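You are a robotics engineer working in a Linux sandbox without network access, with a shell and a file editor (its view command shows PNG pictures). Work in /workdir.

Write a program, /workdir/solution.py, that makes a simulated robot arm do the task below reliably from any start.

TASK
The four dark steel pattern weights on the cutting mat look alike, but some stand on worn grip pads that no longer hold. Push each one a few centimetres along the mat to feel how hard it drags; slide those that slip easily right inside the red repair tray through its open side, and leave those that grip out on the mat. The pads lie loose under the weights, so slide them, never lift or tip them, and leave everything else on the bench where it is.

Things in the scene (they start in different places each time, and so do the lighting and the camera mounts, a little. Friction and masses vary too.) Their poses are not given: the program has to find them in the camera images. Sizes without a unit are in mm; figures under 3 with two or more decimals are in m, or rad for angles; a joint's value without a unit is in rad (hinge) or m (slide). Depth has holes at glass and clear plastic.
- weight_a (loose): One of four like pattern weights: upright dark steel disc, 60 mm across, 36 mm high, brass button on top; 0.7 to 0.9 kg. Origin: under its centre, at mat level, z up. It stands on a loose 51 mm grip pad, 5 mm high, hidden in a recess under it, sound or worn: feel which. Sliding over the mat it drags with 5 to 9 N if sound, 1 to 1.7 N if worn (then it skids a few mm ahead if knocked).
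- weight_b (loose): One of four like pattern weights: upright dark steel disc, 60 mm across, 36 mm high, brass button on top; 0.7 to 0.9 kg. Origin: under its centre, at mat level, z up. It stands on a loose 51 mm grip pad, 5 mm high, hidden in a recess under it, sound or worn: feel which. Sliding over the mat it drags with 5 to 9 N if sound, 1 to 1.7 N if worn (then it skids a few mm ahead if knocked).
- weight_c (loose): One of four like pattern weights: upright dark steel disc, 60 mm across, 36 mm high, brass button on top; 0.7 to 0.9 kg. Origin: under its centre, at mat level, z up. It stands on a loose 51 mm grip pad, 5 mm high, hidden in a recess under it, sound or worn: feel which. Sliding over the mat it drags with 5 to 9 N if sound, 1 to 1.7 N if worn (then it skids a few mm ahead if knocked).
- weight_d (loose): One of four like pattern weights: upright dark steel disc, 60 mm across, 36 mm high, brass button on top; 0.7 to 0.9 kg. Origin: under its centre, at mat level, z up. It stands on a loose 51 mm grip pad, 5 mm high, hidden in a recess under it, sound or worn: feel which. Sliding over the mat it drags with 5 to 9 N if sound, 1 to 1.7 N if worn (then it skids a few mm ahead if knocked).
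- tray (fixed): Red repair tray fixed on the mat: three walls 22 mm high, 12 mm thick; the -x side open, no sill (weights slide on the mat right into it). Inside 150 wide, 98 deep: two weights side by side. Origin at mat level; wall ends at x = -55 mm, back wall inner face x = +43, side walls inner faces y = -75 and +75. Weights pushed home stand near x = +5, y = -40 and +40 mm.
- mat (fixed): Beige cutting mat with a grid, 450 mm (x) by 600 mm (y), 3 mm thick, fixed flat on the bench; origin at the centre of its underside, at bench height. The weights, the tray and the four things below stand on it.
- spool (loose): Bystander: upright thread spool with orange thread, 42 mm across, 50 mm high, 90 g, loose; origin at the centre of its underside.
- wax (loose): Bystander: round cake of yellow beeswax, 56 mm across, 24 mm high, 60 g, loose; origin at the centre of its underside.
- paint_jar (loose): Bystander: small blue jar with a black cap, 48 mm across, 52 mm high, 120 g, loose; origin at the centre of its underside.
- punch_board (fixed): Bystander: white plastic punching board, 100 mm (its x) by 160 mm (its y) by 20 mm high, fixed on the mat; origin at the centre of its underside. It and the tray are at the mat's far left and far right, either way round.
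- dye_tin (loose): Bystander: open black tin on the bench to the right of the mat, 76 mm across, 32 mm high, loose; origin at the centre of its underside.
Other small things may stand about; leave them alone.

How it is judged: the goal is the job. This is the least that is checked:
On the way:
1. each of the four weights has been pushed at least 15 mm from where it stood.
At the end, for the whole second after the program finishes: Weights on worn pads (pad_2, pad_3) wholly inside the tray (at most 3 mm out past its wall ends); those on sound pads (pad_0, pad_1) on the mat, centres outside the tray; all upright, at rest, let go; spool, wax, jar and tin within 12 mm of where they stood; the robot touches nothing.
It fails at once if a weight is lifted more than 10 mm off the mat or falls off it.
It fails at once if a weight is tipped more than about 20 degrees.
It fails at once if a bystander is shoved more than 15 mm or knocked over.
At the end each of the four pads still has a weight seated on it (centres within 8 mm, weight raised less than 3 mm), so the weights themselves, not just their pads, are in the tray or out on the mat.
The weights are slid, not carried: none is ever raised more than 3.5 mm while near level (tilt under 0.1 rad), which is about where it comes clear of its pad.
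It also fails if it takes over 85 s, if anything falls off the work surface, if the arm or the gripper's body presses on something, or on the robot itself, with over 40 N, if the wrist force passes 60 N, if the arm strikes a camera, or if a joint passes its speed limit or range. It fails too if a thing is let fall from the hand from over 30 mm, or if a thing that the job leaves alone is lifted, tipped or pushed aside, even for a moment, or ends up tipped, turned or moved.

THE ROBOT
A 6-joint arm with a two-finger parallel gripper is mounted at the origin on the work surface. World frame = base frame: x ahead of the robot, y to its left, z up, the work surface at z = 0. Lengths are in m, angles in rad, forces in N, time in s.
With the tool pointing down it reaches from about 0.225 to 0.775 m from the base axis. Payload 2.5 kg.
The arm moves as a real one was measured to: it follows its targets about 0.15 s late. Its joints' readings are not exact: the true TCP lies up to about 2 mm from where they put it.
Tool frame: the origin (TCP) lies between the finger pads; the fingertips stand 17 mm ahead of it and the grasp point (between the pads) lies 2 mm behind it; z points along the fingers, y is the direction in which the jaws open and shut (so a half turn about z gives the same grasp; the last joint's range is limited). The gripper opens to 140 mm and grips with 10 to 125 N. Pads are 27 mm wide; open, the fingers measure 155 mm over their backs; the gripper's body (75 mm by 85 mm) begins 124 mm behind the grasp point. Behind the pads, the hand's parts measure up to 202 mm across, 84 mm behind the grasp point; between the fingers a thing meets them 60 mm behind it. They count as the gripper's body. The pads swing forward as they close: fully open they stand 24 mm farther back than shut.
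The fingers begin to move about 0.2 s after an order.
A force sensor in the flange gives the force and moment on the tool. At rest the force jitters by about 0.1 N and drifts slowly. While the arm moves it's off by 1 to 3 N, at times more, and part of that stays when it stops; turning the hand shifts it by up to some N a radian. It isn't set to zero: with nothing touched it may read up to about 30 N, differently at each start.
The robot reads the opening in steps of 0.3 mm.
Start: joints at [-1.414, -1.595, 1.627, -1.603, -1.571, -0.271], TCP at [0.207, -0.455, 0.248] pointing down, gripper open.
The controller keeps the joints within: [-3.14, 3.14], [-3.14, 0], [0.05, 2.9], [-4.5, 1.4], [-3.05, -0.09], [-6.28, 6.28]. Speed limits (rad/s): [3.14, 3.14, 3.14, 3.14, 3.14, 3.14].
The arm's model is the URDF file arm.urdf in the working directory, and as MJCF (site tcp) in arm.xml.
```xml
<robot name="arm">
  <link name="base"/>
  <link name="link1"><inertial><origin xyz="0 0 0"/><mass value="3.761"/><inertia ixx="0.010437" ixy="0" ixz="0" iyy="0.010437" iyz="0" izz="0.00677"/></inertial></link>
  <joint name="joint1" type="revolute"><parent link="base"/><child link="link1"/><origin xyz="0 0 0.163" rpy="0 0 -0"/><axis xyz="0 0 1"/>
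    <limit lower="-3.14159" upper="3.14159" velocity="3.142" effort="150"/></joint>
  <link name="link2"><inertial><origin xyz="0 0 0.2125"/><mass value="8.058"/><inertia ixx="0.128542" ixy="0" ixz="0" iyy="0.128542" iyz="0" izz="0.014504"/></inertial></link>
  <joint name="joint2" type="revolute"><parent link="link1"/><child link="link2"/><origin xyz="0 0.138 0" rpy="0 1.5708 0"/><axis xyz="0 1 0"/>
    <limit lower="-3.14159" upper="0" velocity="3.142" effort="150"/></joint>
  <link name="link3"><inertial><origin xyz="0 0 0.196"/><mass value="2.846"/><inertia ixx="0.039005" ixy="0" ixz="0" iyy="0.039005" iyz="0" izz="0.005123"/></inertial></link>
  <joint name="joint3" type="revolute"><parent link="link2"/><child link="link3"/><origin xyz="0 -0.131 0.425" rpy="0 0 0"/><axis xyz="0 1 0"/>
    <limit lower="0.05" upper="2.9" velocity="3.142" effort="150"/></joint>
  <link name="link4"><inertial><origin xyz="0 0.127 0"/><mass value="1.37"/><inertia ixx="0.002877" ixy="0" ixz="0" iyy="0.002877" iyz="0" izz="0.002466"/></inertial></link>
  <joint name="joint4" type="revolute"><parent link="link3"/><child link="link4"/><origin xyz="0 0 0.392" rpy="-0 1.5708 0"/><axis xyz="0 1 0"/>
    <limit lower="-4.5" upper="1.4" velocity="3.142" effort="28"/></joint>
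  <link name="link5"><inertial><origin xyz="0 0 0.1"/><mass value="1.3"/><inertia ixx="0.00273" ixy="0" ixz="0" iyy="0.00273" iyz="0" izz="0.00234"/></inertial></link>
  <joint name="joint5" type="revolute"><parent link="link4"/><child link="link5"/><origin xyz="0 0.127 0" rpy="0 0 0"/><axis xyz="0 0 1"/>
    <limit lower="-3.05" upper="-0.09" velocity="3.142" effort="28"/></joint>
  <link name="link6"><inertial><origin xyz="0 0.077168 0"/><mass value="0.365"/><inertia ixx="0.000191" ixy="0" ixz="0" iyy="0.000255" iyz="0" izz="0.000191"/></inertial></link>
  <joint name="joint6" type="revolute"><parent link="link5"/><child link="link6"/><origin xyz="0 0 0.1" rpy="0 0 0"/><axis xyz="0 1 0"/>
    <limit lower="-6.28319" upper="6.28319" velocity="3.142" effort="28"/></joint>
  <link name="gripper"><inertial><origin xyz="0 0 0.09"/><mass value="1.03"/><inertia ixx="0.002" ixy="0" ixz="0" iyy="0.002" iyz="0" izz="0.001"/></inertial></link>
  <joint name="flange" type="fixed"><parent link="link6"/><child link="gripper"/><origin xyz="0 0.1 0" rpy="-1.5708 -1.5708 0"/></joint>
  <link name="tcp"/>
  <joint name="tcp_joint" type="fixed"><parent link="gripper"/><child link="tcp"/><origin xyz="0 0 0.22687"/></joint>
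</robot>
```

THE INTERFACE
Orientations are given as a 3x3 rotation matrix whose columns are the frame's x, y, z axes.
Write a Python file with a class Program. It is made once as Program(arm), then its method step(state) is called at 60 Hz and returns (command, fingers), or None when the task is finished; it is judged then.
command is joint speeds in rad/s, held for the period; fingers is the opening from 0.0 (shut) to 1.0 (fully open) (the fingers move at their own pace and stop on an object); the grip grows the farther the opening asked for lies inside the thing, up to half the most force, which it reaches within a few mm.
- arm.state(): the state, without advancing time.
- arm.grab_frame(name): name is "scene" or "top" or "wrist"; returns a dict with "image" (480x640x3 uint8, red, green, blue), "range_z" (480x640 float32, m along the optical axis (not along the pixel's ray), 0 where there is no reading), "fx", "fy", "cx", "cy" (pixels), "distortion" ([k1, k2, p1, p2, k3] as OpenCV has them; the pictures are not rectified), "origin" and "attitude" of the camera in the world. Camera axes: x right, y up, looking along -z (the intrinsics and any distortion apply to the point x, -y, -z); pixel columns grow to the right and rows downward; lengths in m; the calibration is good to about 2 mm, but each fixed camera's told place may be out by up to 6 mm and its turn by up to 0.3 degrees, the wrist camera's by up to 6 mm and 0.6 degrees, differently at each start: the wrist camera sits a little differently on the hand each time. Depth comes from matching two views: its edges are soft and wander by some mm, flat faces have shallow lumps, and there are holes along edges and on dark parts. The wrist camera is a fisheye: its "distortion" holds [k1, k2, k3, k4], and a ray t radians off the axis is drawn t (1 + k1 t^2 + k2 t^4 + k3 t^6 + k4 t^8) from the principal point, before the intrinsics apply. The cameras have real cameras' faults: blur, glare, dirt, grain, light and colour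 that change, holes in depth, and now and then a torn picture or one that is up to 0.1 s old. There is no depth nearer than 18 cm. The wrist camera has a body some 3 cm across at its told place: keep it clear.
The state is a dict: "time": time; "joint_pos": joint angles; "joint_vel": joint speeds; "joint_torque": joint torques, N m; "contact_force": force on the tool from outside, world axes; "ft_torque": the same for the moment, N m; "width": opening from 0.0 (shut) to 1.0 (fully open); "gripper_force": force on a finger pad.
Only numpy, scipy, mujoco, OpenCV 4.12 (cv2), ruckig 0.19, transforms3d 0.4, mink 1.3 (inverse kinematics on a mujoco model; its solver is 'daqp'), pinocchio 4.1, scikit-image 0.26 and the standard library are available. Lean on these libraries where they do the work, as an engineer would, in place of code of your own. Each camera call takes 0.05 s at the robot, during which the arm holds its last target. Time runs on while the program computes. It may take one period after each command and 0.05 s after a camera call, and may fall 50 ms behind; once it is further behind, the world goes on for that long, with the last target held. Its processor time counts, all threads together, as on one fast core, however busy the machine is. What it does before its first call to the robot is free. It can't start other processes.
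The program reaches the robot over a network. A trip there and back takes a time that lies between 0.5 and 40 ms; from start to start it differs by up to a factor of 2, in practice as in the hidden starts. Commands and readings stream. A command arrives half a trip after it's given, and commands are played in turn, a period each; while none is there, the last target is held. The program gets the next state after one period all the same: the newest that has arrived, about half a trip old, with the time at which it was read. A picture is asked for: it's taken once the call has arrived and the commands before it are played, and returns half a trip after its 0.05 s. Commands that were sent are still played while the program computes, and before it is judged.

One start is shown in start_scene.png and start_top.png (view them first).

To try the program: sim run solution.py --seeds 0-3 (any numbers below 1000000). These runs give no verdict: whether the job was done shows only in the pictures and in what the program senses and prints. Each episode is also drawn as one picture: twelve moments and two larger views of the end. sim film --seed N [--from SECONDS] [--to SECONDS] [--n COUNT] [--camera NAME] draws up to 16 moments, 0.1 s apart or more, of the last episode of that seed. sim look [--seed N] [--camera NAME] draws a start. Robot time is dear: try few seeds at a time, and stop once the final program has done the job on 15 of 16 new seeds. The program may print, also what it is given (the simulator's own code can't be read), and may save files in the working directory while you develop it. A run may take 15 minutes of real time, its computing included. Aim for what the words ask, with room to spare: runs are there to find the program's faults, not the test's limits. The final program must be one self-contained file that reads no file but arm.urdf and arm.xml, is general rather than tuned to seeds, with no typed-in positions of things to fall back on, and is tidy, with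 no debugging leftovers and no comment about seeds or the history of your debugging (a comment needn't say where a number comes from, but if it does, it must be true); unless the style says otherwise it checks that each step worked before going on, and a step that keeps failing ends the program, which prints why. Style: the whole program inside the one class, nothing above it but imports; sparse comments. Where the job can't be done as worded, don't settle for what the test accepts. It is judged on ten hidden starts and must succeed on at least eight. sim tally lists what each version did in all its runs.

View /workdir/start_scene.png

View /workdir/start_top.png

```bash
cd /workdir; ls -la; cat arm.xml; sim --help; nproc
```

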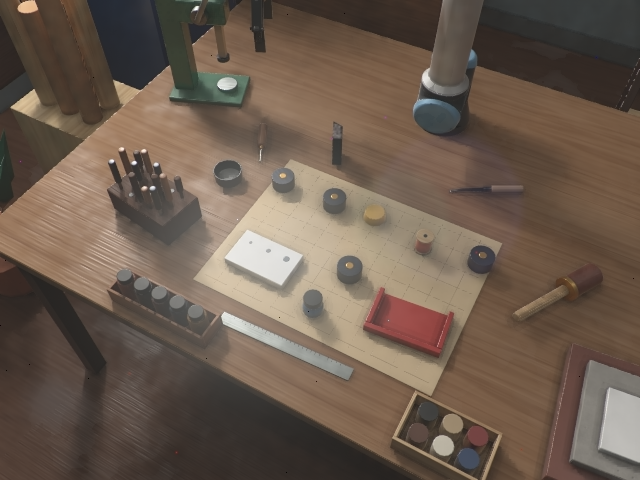

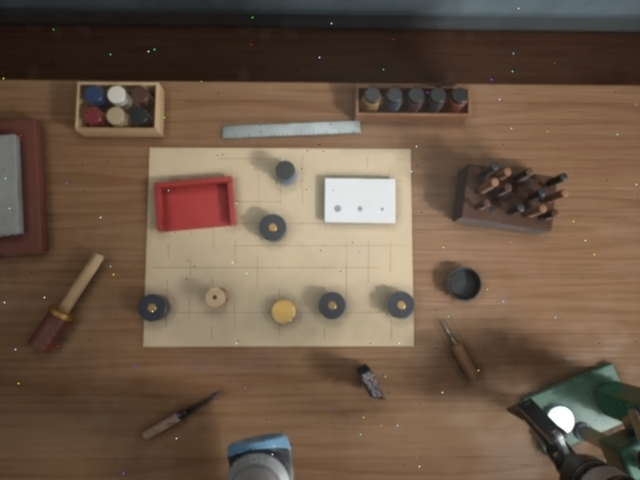

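```text
total 652
drwxr-xr-x  3 agent agent   4096 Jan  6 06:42 .
drwxr-xr-x 23 root  root    4096 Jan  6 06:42 ..
-rw-r--r--  1 agent agent   2854 Jan  1  1970 arm.urdf
-rw-r--r--  1 agent agent   1910 Jan  1  1970 arm.xml
drwxr-xr-x  2 agent agent   4096 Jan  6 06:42 pics
-rw-r--r--  1 agent agent 344126 Jan  1  1970 start_scene.png
-rw-r--r--  1 agent agent 297076 Jan  1  1970 start_top.png
<mujoco model="arm">
  <compiler angle="radian" eulerseq="XYZ"/>
  <worldbody>
    <body name="link1" pos="0 0 0.163" euler="0 0 -0">
      <joint name="joint1" axis="0 0 1" range="-3.14159 3.14159" armature="2.92"/>
      <inertial pos="0 0 0" mass="3.761" fullinertia="0.010437 0.010437 0.00677 0 0 0"/>
      <body name="link2" pos="0 0.138 0" euler="0 1.5708 0">
        <joint name="joint2" axis="0 1 0" range="-3.14159 0" armature="2.93"/>
        <inertial pos="0 0 0.2125" mass="8.058" fullinertia="0.128542 0.128542 0.014504 0 0 0"/>
        <body name="link3" pos="0 -0.131 0.425" euler="0 0 0">
          <joint name="joint3" axis="0 1 0" range="0.05 2.9" armature="2.59"/>
          <inertial pos="0 0 0.196" mass="2.846" fullinertia="0.039005 0.039005 0.005123 0 0 0"/>
          <body name="link4" pos="0 0 0.392" euler="-0 1.5708 0">
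            <joint name="joint4" axis="0 1 0" range="-4.5 1.4" armature="0.304"/>
            <inertial pos="0 0.127 0" mass="1.37" fullinertia="0.002877 0.002877 0.002466 0 0 0"/>
            <body name="link5" pos="0 0.127 0" euler="0 0 0">
              <joint name="joint5" axis="0 0 1" range="-3.05 -0.09" armature="0.299"/>
              <inertial pos="0 0 0.1" mass="1.3" fullinertia="0.00273 0.00273 0.00234 0 0 0"/>
              <body name="link6" pos="0 0 0.1" euler="0 0 0">
                <joint name="joint6" axis="0 1 0" range="-6.28319 6.28319" armature="0.292"/>
                <inertial pos="0 0.077168 0" mass="0.365" fullinertia="0.000191 0.000255 0.000191 0 0 0"/>
                <body name="gripper" pos="0 0.1 0" euler="-1.5708 -1.5708 0">
                  <inertial pos="0 0 0.090" mass="1.03" diaginertia="0.002 0.002 0.001"/>
                  <site name="tcp" pos="0 0 0.22687"/>
                </body>
              </body>
            </body>
          </body>
        </body>
      </body>
    </body>
  </worldbody>
</mujoco>usage: sim [-h] {run,look,film,tally} ...

positional arguments:
  {run,look,film,tally}

options:
  -h, --help            show this help message and exit
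4
```

```bash
cd /workdir; sim run --help; sim look --help; sim film --help; for s in 0 1 2 3 4 5 6 7; do sim look --seed $s --camera top; done; ls pics
```

```text
usage: sim run [-h] [--seeds SEEDS] [--film] program

positional arguments:
  program

options:
  -h, --help     show this help message and exit
  --seeds SEEDS
  --film
usage: sim look [-h] [--seed SEED] [--camera CAMERA]

options:
  -h, --help       show this help message and exit
  --seed SEED
  --camera CAMERA
usage: sim film [-h] [--seed SEED] [--from START] [--to STOP] [--n N]
                [--camera CAMERA]

options:
  -h, --help       show this help message and exit
  --seed SEED
  --from START
  --to STOP
  --n N
  --camera CAMERA
picture: /workdir/pics/look_1.png
picture: /workdir/pics/look_2.png
picture: /workdir/pics/look_3.png
picture: /workdir/pics/look_4.png
picture: /workdir/pics/look_5.png
picture: /workdir/pics/look_6.png
picture: /workdir/pics/look_7.png
picture: /workdir/pics/look_8.png
look_1.png
look_2.png
look_3.png
look_4.png
look_5.png
look_6.png
look_7.png
look_8.png
```

```bash
cd /workdir; python -c "
import cv2,numpy as np
im=[cv2.imread(f'pics/look_{i}.png') for i in range(1,9)]
print(im[0].shape)
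cv2.imwrite('m.png',np.vstack([np.hstack(im[i:i+2]) for i in (0,2,4,6)]))"
```

View /workdir/m.png

```text
(480, 640, 3)
```

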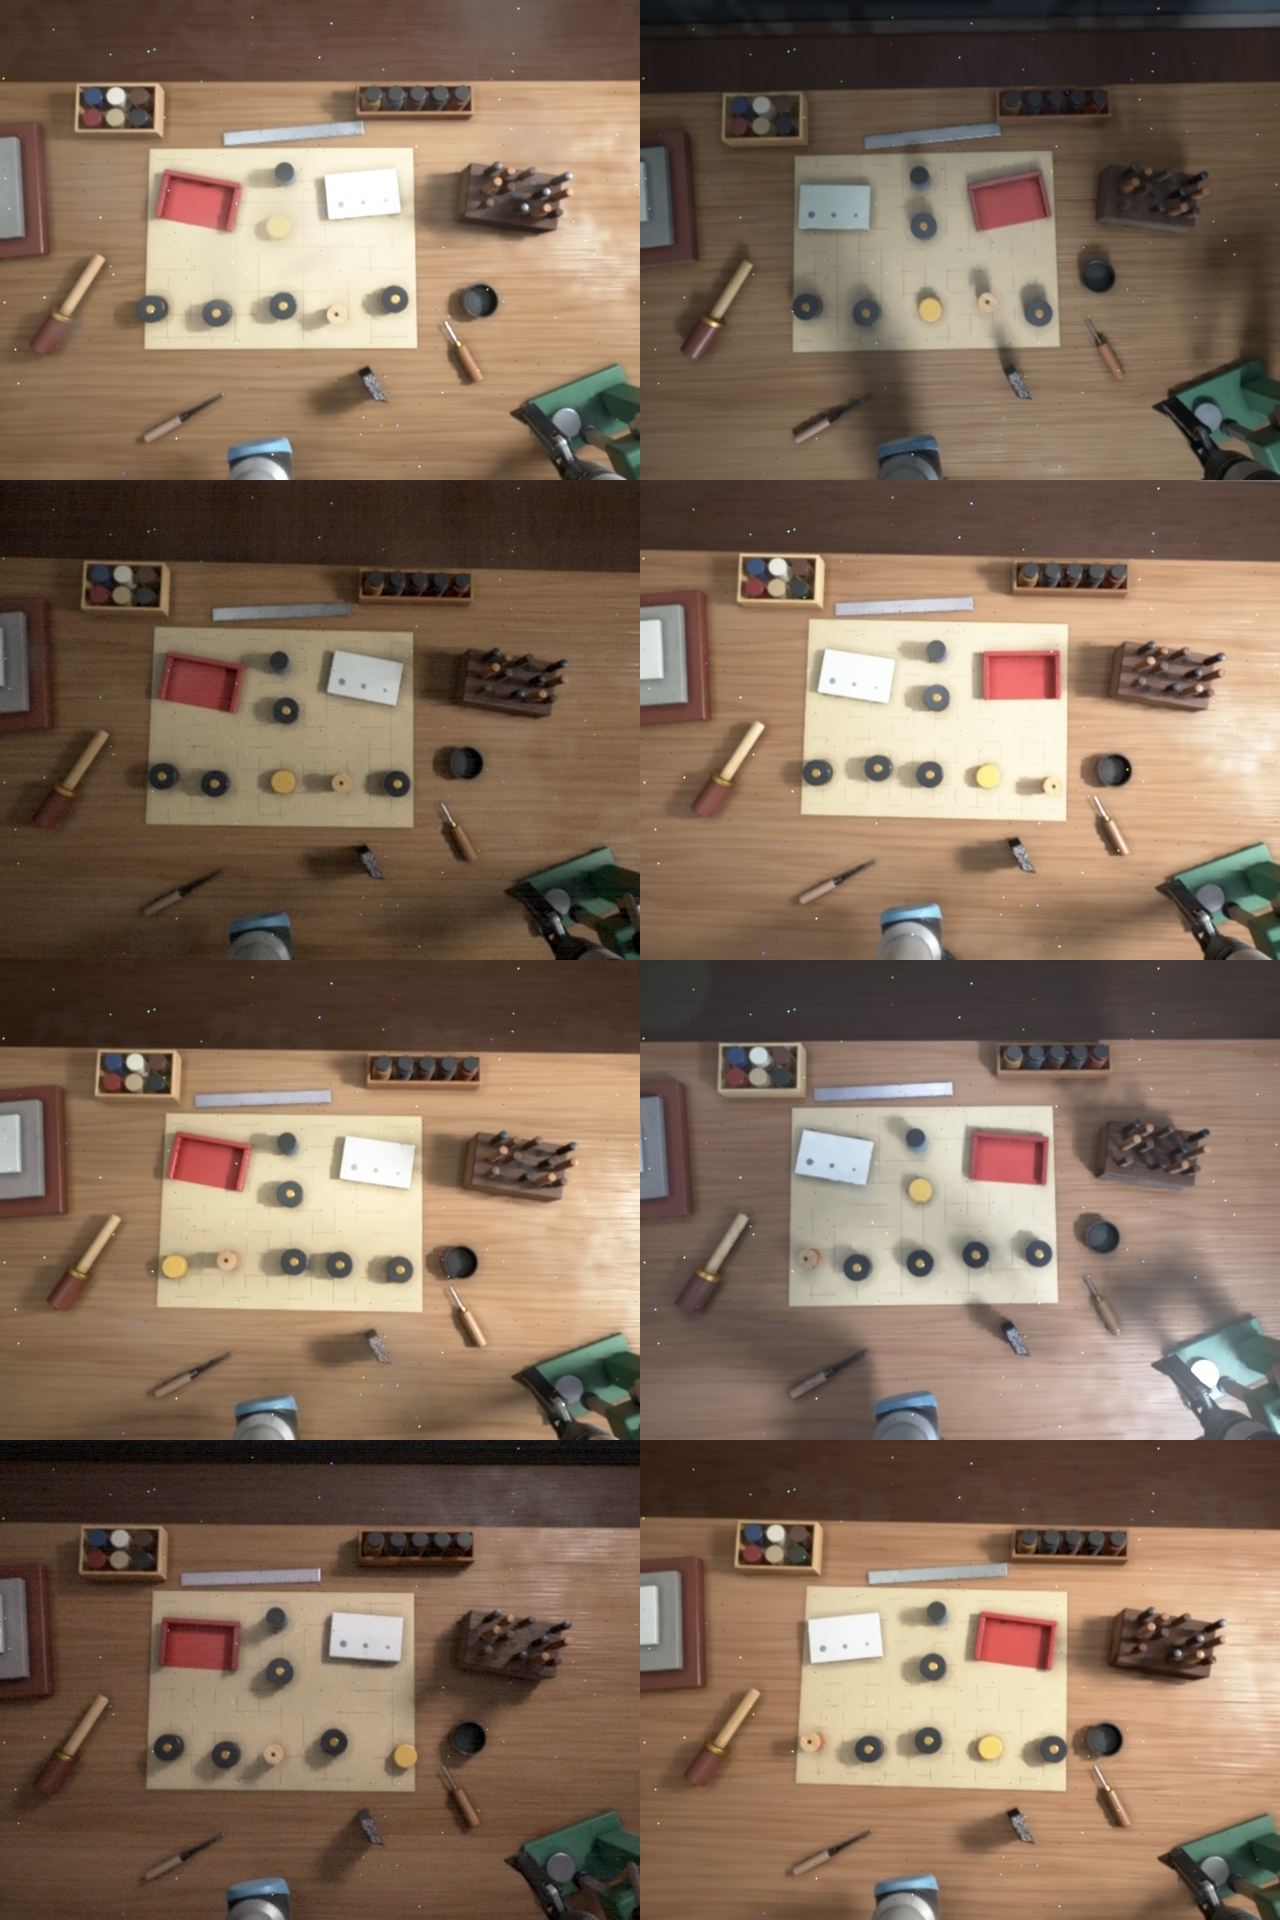

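```bash
mkdir -p /workdir/dev /workdir/data; cd /workdir; cat > dev/cap.py <<'E'
import numpy as np, mujoco, pickle, time
from scipy.spatial.transform import Rotation as Rot
class Program:
    def __init__(s, arm):
        s.arm=arm; s.m=mujoco.MjModel.from_xml_path('arm.xml'); s.d=mujoco.MjData(s.m)
        s.g=s.run(); s.f=1.0; s.log=[]; s.fr=[]
    def fk(s,q):
        s.d.qpos[:]=q; mujoco.mj_kinematics(s.m,s.d); mujoco.mj_comPos(s.m,s.d)
        return s.d.site_xpos[0].copy(), s.d.site_xmat[0].reshape(3,3).copy()
    def ik(s,p,q):
        c,n=np.cos(p[3]),np.sin(p[3]); R=np.array([[c,n,0],[n,-c,0],[0,0,-1]])
        J=np.zeros((6,6))
        for i in range(3):
            x,r=s.fk(q); mujoco.mj_jacSite(s.m,s.d,J[:3],J[3:],0)
            q=q+np.linalg.solve(J,np.r_[p[:3]-x,Rot.from_matrix(R@r.T).as_rotvec()])
        return q
    def move(s,p,T,lin=False):
        p=np.array(p,float); n=int(T*60); a=s.p.copy()
        for i in range(1,n+1):
            u=i/n; u=u**3*(10-15*u+6*u*u) if not lin else u
            q=s.ik(a+(p-a)*u,s.q); v=(q-s.q)*60; s.q=q; s.p=a+(p-a)*u
            yield v
    def wait(s,T):
        for i in range(int(T*60)): yield np.zeros(6)
    def grab(s,*names):
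        for n in names:
            f=s.arm.grab_frame(n); f['name']=n; f['q']=s.st['joint_pos']; f['p']=s.p.copy(); f['t']=s.st['time']; s.fr.append(f)
    def run(s):
        s.q=np.array(s.st['joint_pos']); x,R=s.fk(s.q); s.p=np.r_[x,np.arctan2(R[1,0],R[0,0])]
        print(x,R,s.p)
        s.grab('top','top','top','scene','scene','wrist')
        s.f=0.28
        y0=s.p[3]
        yield from s.move([0.45,0,0.25,0],2.2); yield from s.wait(0.5)
        s.grab('wrist','wrist','top','scene')
        yield from s.move([0.45,0,0.25,np.pi*np.sign(y0)],2.2); yield from s.wait(0.5)
        s.grab('wrist','wrist','top','scene')
        yield from s.move([0.40,0,0.12,0],2.2); yield from s.wait(0.5)
        s.grab('wrist','top','scene')
        yield from s.move([0.46,0,0.12,0],2,True); yield from s.wait(0.7)
        yield from s.move([0.40,0,0.12,0],1.,True); yield from s.wait(0.5)
        pickle.dump((s.fr,s.log),open(f'data/cap_{int(time.time()*1000)}.pkl','wb'))
    def step(s,st):
        s.st=st
        v=next(s.g,None)
        if v is None: return None
        s.log.append((st,s.p.copy(),s.q.copy()))
        return v,s.f
E
time sim run dev/cap.py --seeds 0-1; ls data
```

```text
seed 0: ran (15.02 s)
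  peaks (forces smoothed over 0.04 s; joint_speed as a share of its limit): {'wrist_N': 0.85, 'joint_speed': 0.85}
  printed:
    [ 0.20743592 -0.45494392  0.24818682] [[ 4.14880989e-01 -9.09875686e-01 -9.41315648e-06]
     [-9.09875686e-01 -4.14880989e-01  1.33852755e-05]
     [-1.60842764e-05  3.01150586e-06 -1.00000000e+00]] [ 0.20743592 -0.45494392  0.24818682 -1.14298433]
seed 1: ran (14.98 s)
  peaks (forces smoothed over 0.04 s; joint_speed as a share of its limit): {'wrist_N': 0.85, 'joint_speed': 0.85}
  printed:
    [ 0.20744263 -0.45494933  0.24819392] [[ 4.14870071e-01 -9.09880665e-01 -5.67265931e-06]
     [-9.09880665e-01 -4.14870070e-01 -1.03214484e-05]
     [ 7.03786975e-06  9.44350305e-06 -1.00000000e+00]] [ 0.20744263 -0.45494933  0.24819392 -1.14299633]
seed 0 drawn, picture: /workdir/pics/film_2_0.png
seed 1 drawn, picture: /workdir/pics/film_2_1.png
2 run
cap_1799217842621.pkl
cap_1799217843404.pkl

real	0m19.861s
user	0m0.033s
sys	0m0.002s
```

```bash
cd /workdir; cat > dev/v.py <<'E'
import pickle,glob,cv2,numpy as np
np.set_printoptions(precision=4,suppress=True,linewidth=200)
fs=sorted(glob.glob('data/cap_*'))
for k,fn in enumerate(fs):
    fr,log=pickle.load(open(fn,'rb'))
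    for i,f in enumerate(fr): print(i,f['name'],f['p'],np.array(f['origin']),np.array(f['attitude'])[:,2],f['fx'],f['cx'],f['cy'],np.array(f['distortion']))
    rows=[]
    for i in ([0,6,10,14] if k==0 else [0,3,9,16]):
        f=fr[i]; z=f['range_z']; lo,hi=np.percentile(z[z>0],[3,80])
        if f['name']=='top': m=np.median(z[200:300,200:400]); lo,hi=m-0.08,m+0.02
        d=cv2.applyColorMap(np.clip((z-lo)/(hi-lo)*255,0,255).astype('u1'),cv2.COLORMAP_JET); d[z==0]=0
        rows.append(np.hstack([f['image'][...,::-1],d]))
    cv2.imwrite(f'm{k}.png',np.vstack(rows))
E
python dev/v.py; python -c "import matplotlib; print(matplotlib.__version__)"
```

View /workdir/m0.png

View /workdir/m1.png

View /workdir/pics/film_2_0.png

```text
0 top [ 0.2074 -0.4549  0.2482 -1.143 ] [ 0.4866 -0.0826  1.1982] [-0.0941  0.0026  0.9956] 534.53 319.5 239.5 [0. 0. 0. 0. 0.]
1 top [ 0.2074 -0.4549  0.2482 -1.143 ] [ 0.4866 -0.0826  1.1982] [-0.0941  0.0026  0.9956] 534.53 319.5 239.5 [0. 0. 0. 0. 0.]
2 top [ 0.2074 -0.4549  0.2482 -1.143 ] [ 0.4866 -0.0826  1.1982] [-0.0941  0.0026  0.9956] 534.53 319.5 239.5 [0. 0. 0. 0. 0.]
3 scene [ 0.2074 -0.4549  0.2482 -1.143 ] [1.3544 0.3545 1.2218] [0.5227 0.2849 0.8035] 616.6666666666666 319.5 239.5 [0. 0. 0. 0. 0.]
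4 scene [ 0.2074 -0.4549  0.2482 -1.143 ] [1.3544 0.3545 1.2218] [0.5227 0.2849 0.8035] 616.6666666666666 319.5 239.5 [0. 0. 0. 0. 0.]
5 wrist [ 0.2074 -0.4549  0.2482 -1.143 ] [ 0.2568 -0.5199  0.4543] [ 0.1003 -0.2192  0.9705] 419.3 319.5 239.5 [-0.012  0.     0.     0.   ]
6 wrist [0.45 0.   0.25 0.  ] [0.5296 0.0179 0.4561] [0.241  0.0003 0.9705] 419.3 319.5 239.5 [-0.012  0.     0.     0.   ]
7 wrist [0.45 0.   0.25 0.  ] [0.5296 0.0179 0.4561] [0.241  0.0003 0.9705] 419.3 319.5 239.5 [-0.012  0.     0.     0.   ]
8 top [0.45 0.   0.25 0.  ] [ 0.4866 -0.0826  1.1982] [-0.0941  0.0026  0.9956] 534.53 319.5 239.5 [0. 0. 0. 0. 0.]
9 scene [0.45 0.   0.25 0.  ] [1.3544 0.3545 1.2218] [0.5227 0.2849 0.8035] 616.6666666666666 319.5 239.5 [0. 0. 0. 0. 0.]
10 wrist [ 0.45    0.      0.25   -3.1416] [ 0.3704 -0.0179  0.4561] [-0.241  -0.0003  0.9705] 419.3 319.5 239.5 [-0.012  0.     0.     0.   ]
11 wrist [ 0.45    0.      0.25   -3.1416] [ 0.3704 -0.0179  0.4561] [-0.241  -0.0003  0.9705] 419.3 319.5 239.5 [-0.012  0.     0.     0.   ]
12 top [ 0.45    0.      0.25   -3.1416] [ 0.4866 -0.0826  1.1982] [-0.0941  0.0026  0.9956] 534.53 319.5 239.5 [0. 0. 0. 0. 0.]
13 scene [ 0.45    0.      0.25   -3.1416] [1.3544 0.3545 1.2218] [0.5227 0.2849 0.8035] 616.6666666666666 319.5 239.5 [0. 0. 0. 0. 0.]
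14 wrist [0.4  0.   0.12 0.  ] [0.4796 0.0179 0.3261] [0.241  0.0003 0.9705] 419.3 319.5 239.5 [-0.012  0.     0.     0.   ]
15 top [0.4  0.   0.12 0.  ] [ 0.4866 -0.0826  1.1982] [-0.0941  0.0026  0.9956] 534.53 319.5 239.5 [0. 0. 0. 0. 0.]
16 scene [0.4  0.   0.12 0.  ] [1.3544 0.3545 1.2218] [0.5227 0.2849 0.8035] 616.6666666666666 319.5 239.5 [0. 0. 0. 0. 0.]
0 top [ 0.2074 -0.4549  0.2482 -1.143 ] [ 0.4691 -0.072   1.2193] [-0.1034 -0.0008  0.9946] 534.53 319.5 239.5 [0. 0. 0. 0. 0.]
1 top [ 0.2074 -0.4549  0.2482 -1.143 ] [ 0.4691 -0.072   1.2193] [-0.1034 -0.0008  0.9946] 534.53 319.5 239.5 [0. 0. 0. 0. 0.]
2 top [ 0.2074 -0.4549  0.2482 -1.143 ] [ 0.4691 -0.072   1.2193] [-0.1034 -0.0008  0.9946] 534.53 319.5 239.5 [0. 0. 0. 0. 0.]
3 scene [ 0.2074 -0.4549  0.2482 -1.143 ] [1.3572 0.3331 1.1834] [0.5335 0.2711 0.8012] 616.6666666666666 319.5 239.5 [0. 0. 0. 0. 0.]
4 scene [ 0.2074 -0.4549  0.2482 -1.143 ] [1.3572 0.3331 1.1834] [0.5335 0.2711 0.8012] 616.6666666666666 319.5 239.5 [0. 0. 0. 0. 0.]
5 wrist [ 0.2074 -0.4549  0.2482 -1.143 ] [ 0.2568 -0.5199  0.4543] [ 0.1003 -0.2192  0.9705] 419.3 319.5 239.5 [-0.012  0.     0.     0.   ]
6 wrist [0.45 0.   0.25 0.  ] [0.5296 0.0179 0.4561] [0.241  0.0003 0.9705] 419.3 319.5 239.5 [-0.012  0.     0.     0.   ]
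7 wrist [0.45 0.   0.25 0.  ] [0.5296 0.0179 0.4561] [0.241  0.0003 0.9705] 419.3 319.5 239.5 [-0.012  0.     0.     0.   ]
8 top [0.45 0.   0.25 0.  ] [ 0.4691 -0.072   1.2193] [-0.1034 -0.0008  0.9946] 534.53 319.5 239.5 [0. 0. 0. 0. 0.]
9 scene [0.45 0.   0.25 0.  ] [1.3572 0.3331 1.1834] [0.5335 0.2711 0.8012] 616.6666666666666 319.5 239.5 [0. 0. 0. 0. 0.]
10 wrist [ 0.45    0.      0.25   -3.1416] [ 0.3704 -0.0179  0.4561] [-0.241  -0.0003  0.9705] 419.3 319.5 239.5 [-0.012  0.     0.     0.   ]
11 wrist [ 0.45    0.      0.25   -3.1416] [ 0.3704 -0.0179  0.4561] [-0.241  -0.0003  0.9705] 419.3 319.5 239.5 [-0.012  0.     0.     0.   ]
12 top [ 0.45    0.      0.25   -3.1416] [ 0.4691 -0.072   1.2193] [-0.1034 -0.0008  0.9946] 534.53 319.5 239.5 [0. 0. 0. 0. 0.]
13 scene [ 0.45    0.      0.25   -3.1416] [1.3572 0.3331 1.1834] [0.5335 0.2711 0.8012] 616.6666666666666 319.5 239.5 [0. 0. 0. 0. 0.]
14 wrist [0.4  0.   0.12 0.  ] [0.4796 0.0179 0.3261] [0.241  0.0003 0.9705] 419.3 319.5 239.5 [-0.012  0.     0.     0.   ]
15 top [0.4  0.   0.12 0.  ] [ 0.4691 -0.072   1.2193] [-0.1034 -0.0008  0.9946] 534.53 319.5 239.5 [0. 0. 0. 0. 0.]
16 scene [0.4  0.   0.12 0.  ] [1.3572 0.3331 1.1834] [0.5335 0.2711 0.8012] 616.6666666666666 319.5 239.5 [0. 0. 0. 0. 0.]
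Traceback (most recent call last):
  File "<string>", line 1, in <module>
    import matplotlib; print(matplotlib.__version__)
    ^^^^^^^^^^^^^^^^^
ModuleNotFoundError: No module named 'matplotlib'
```

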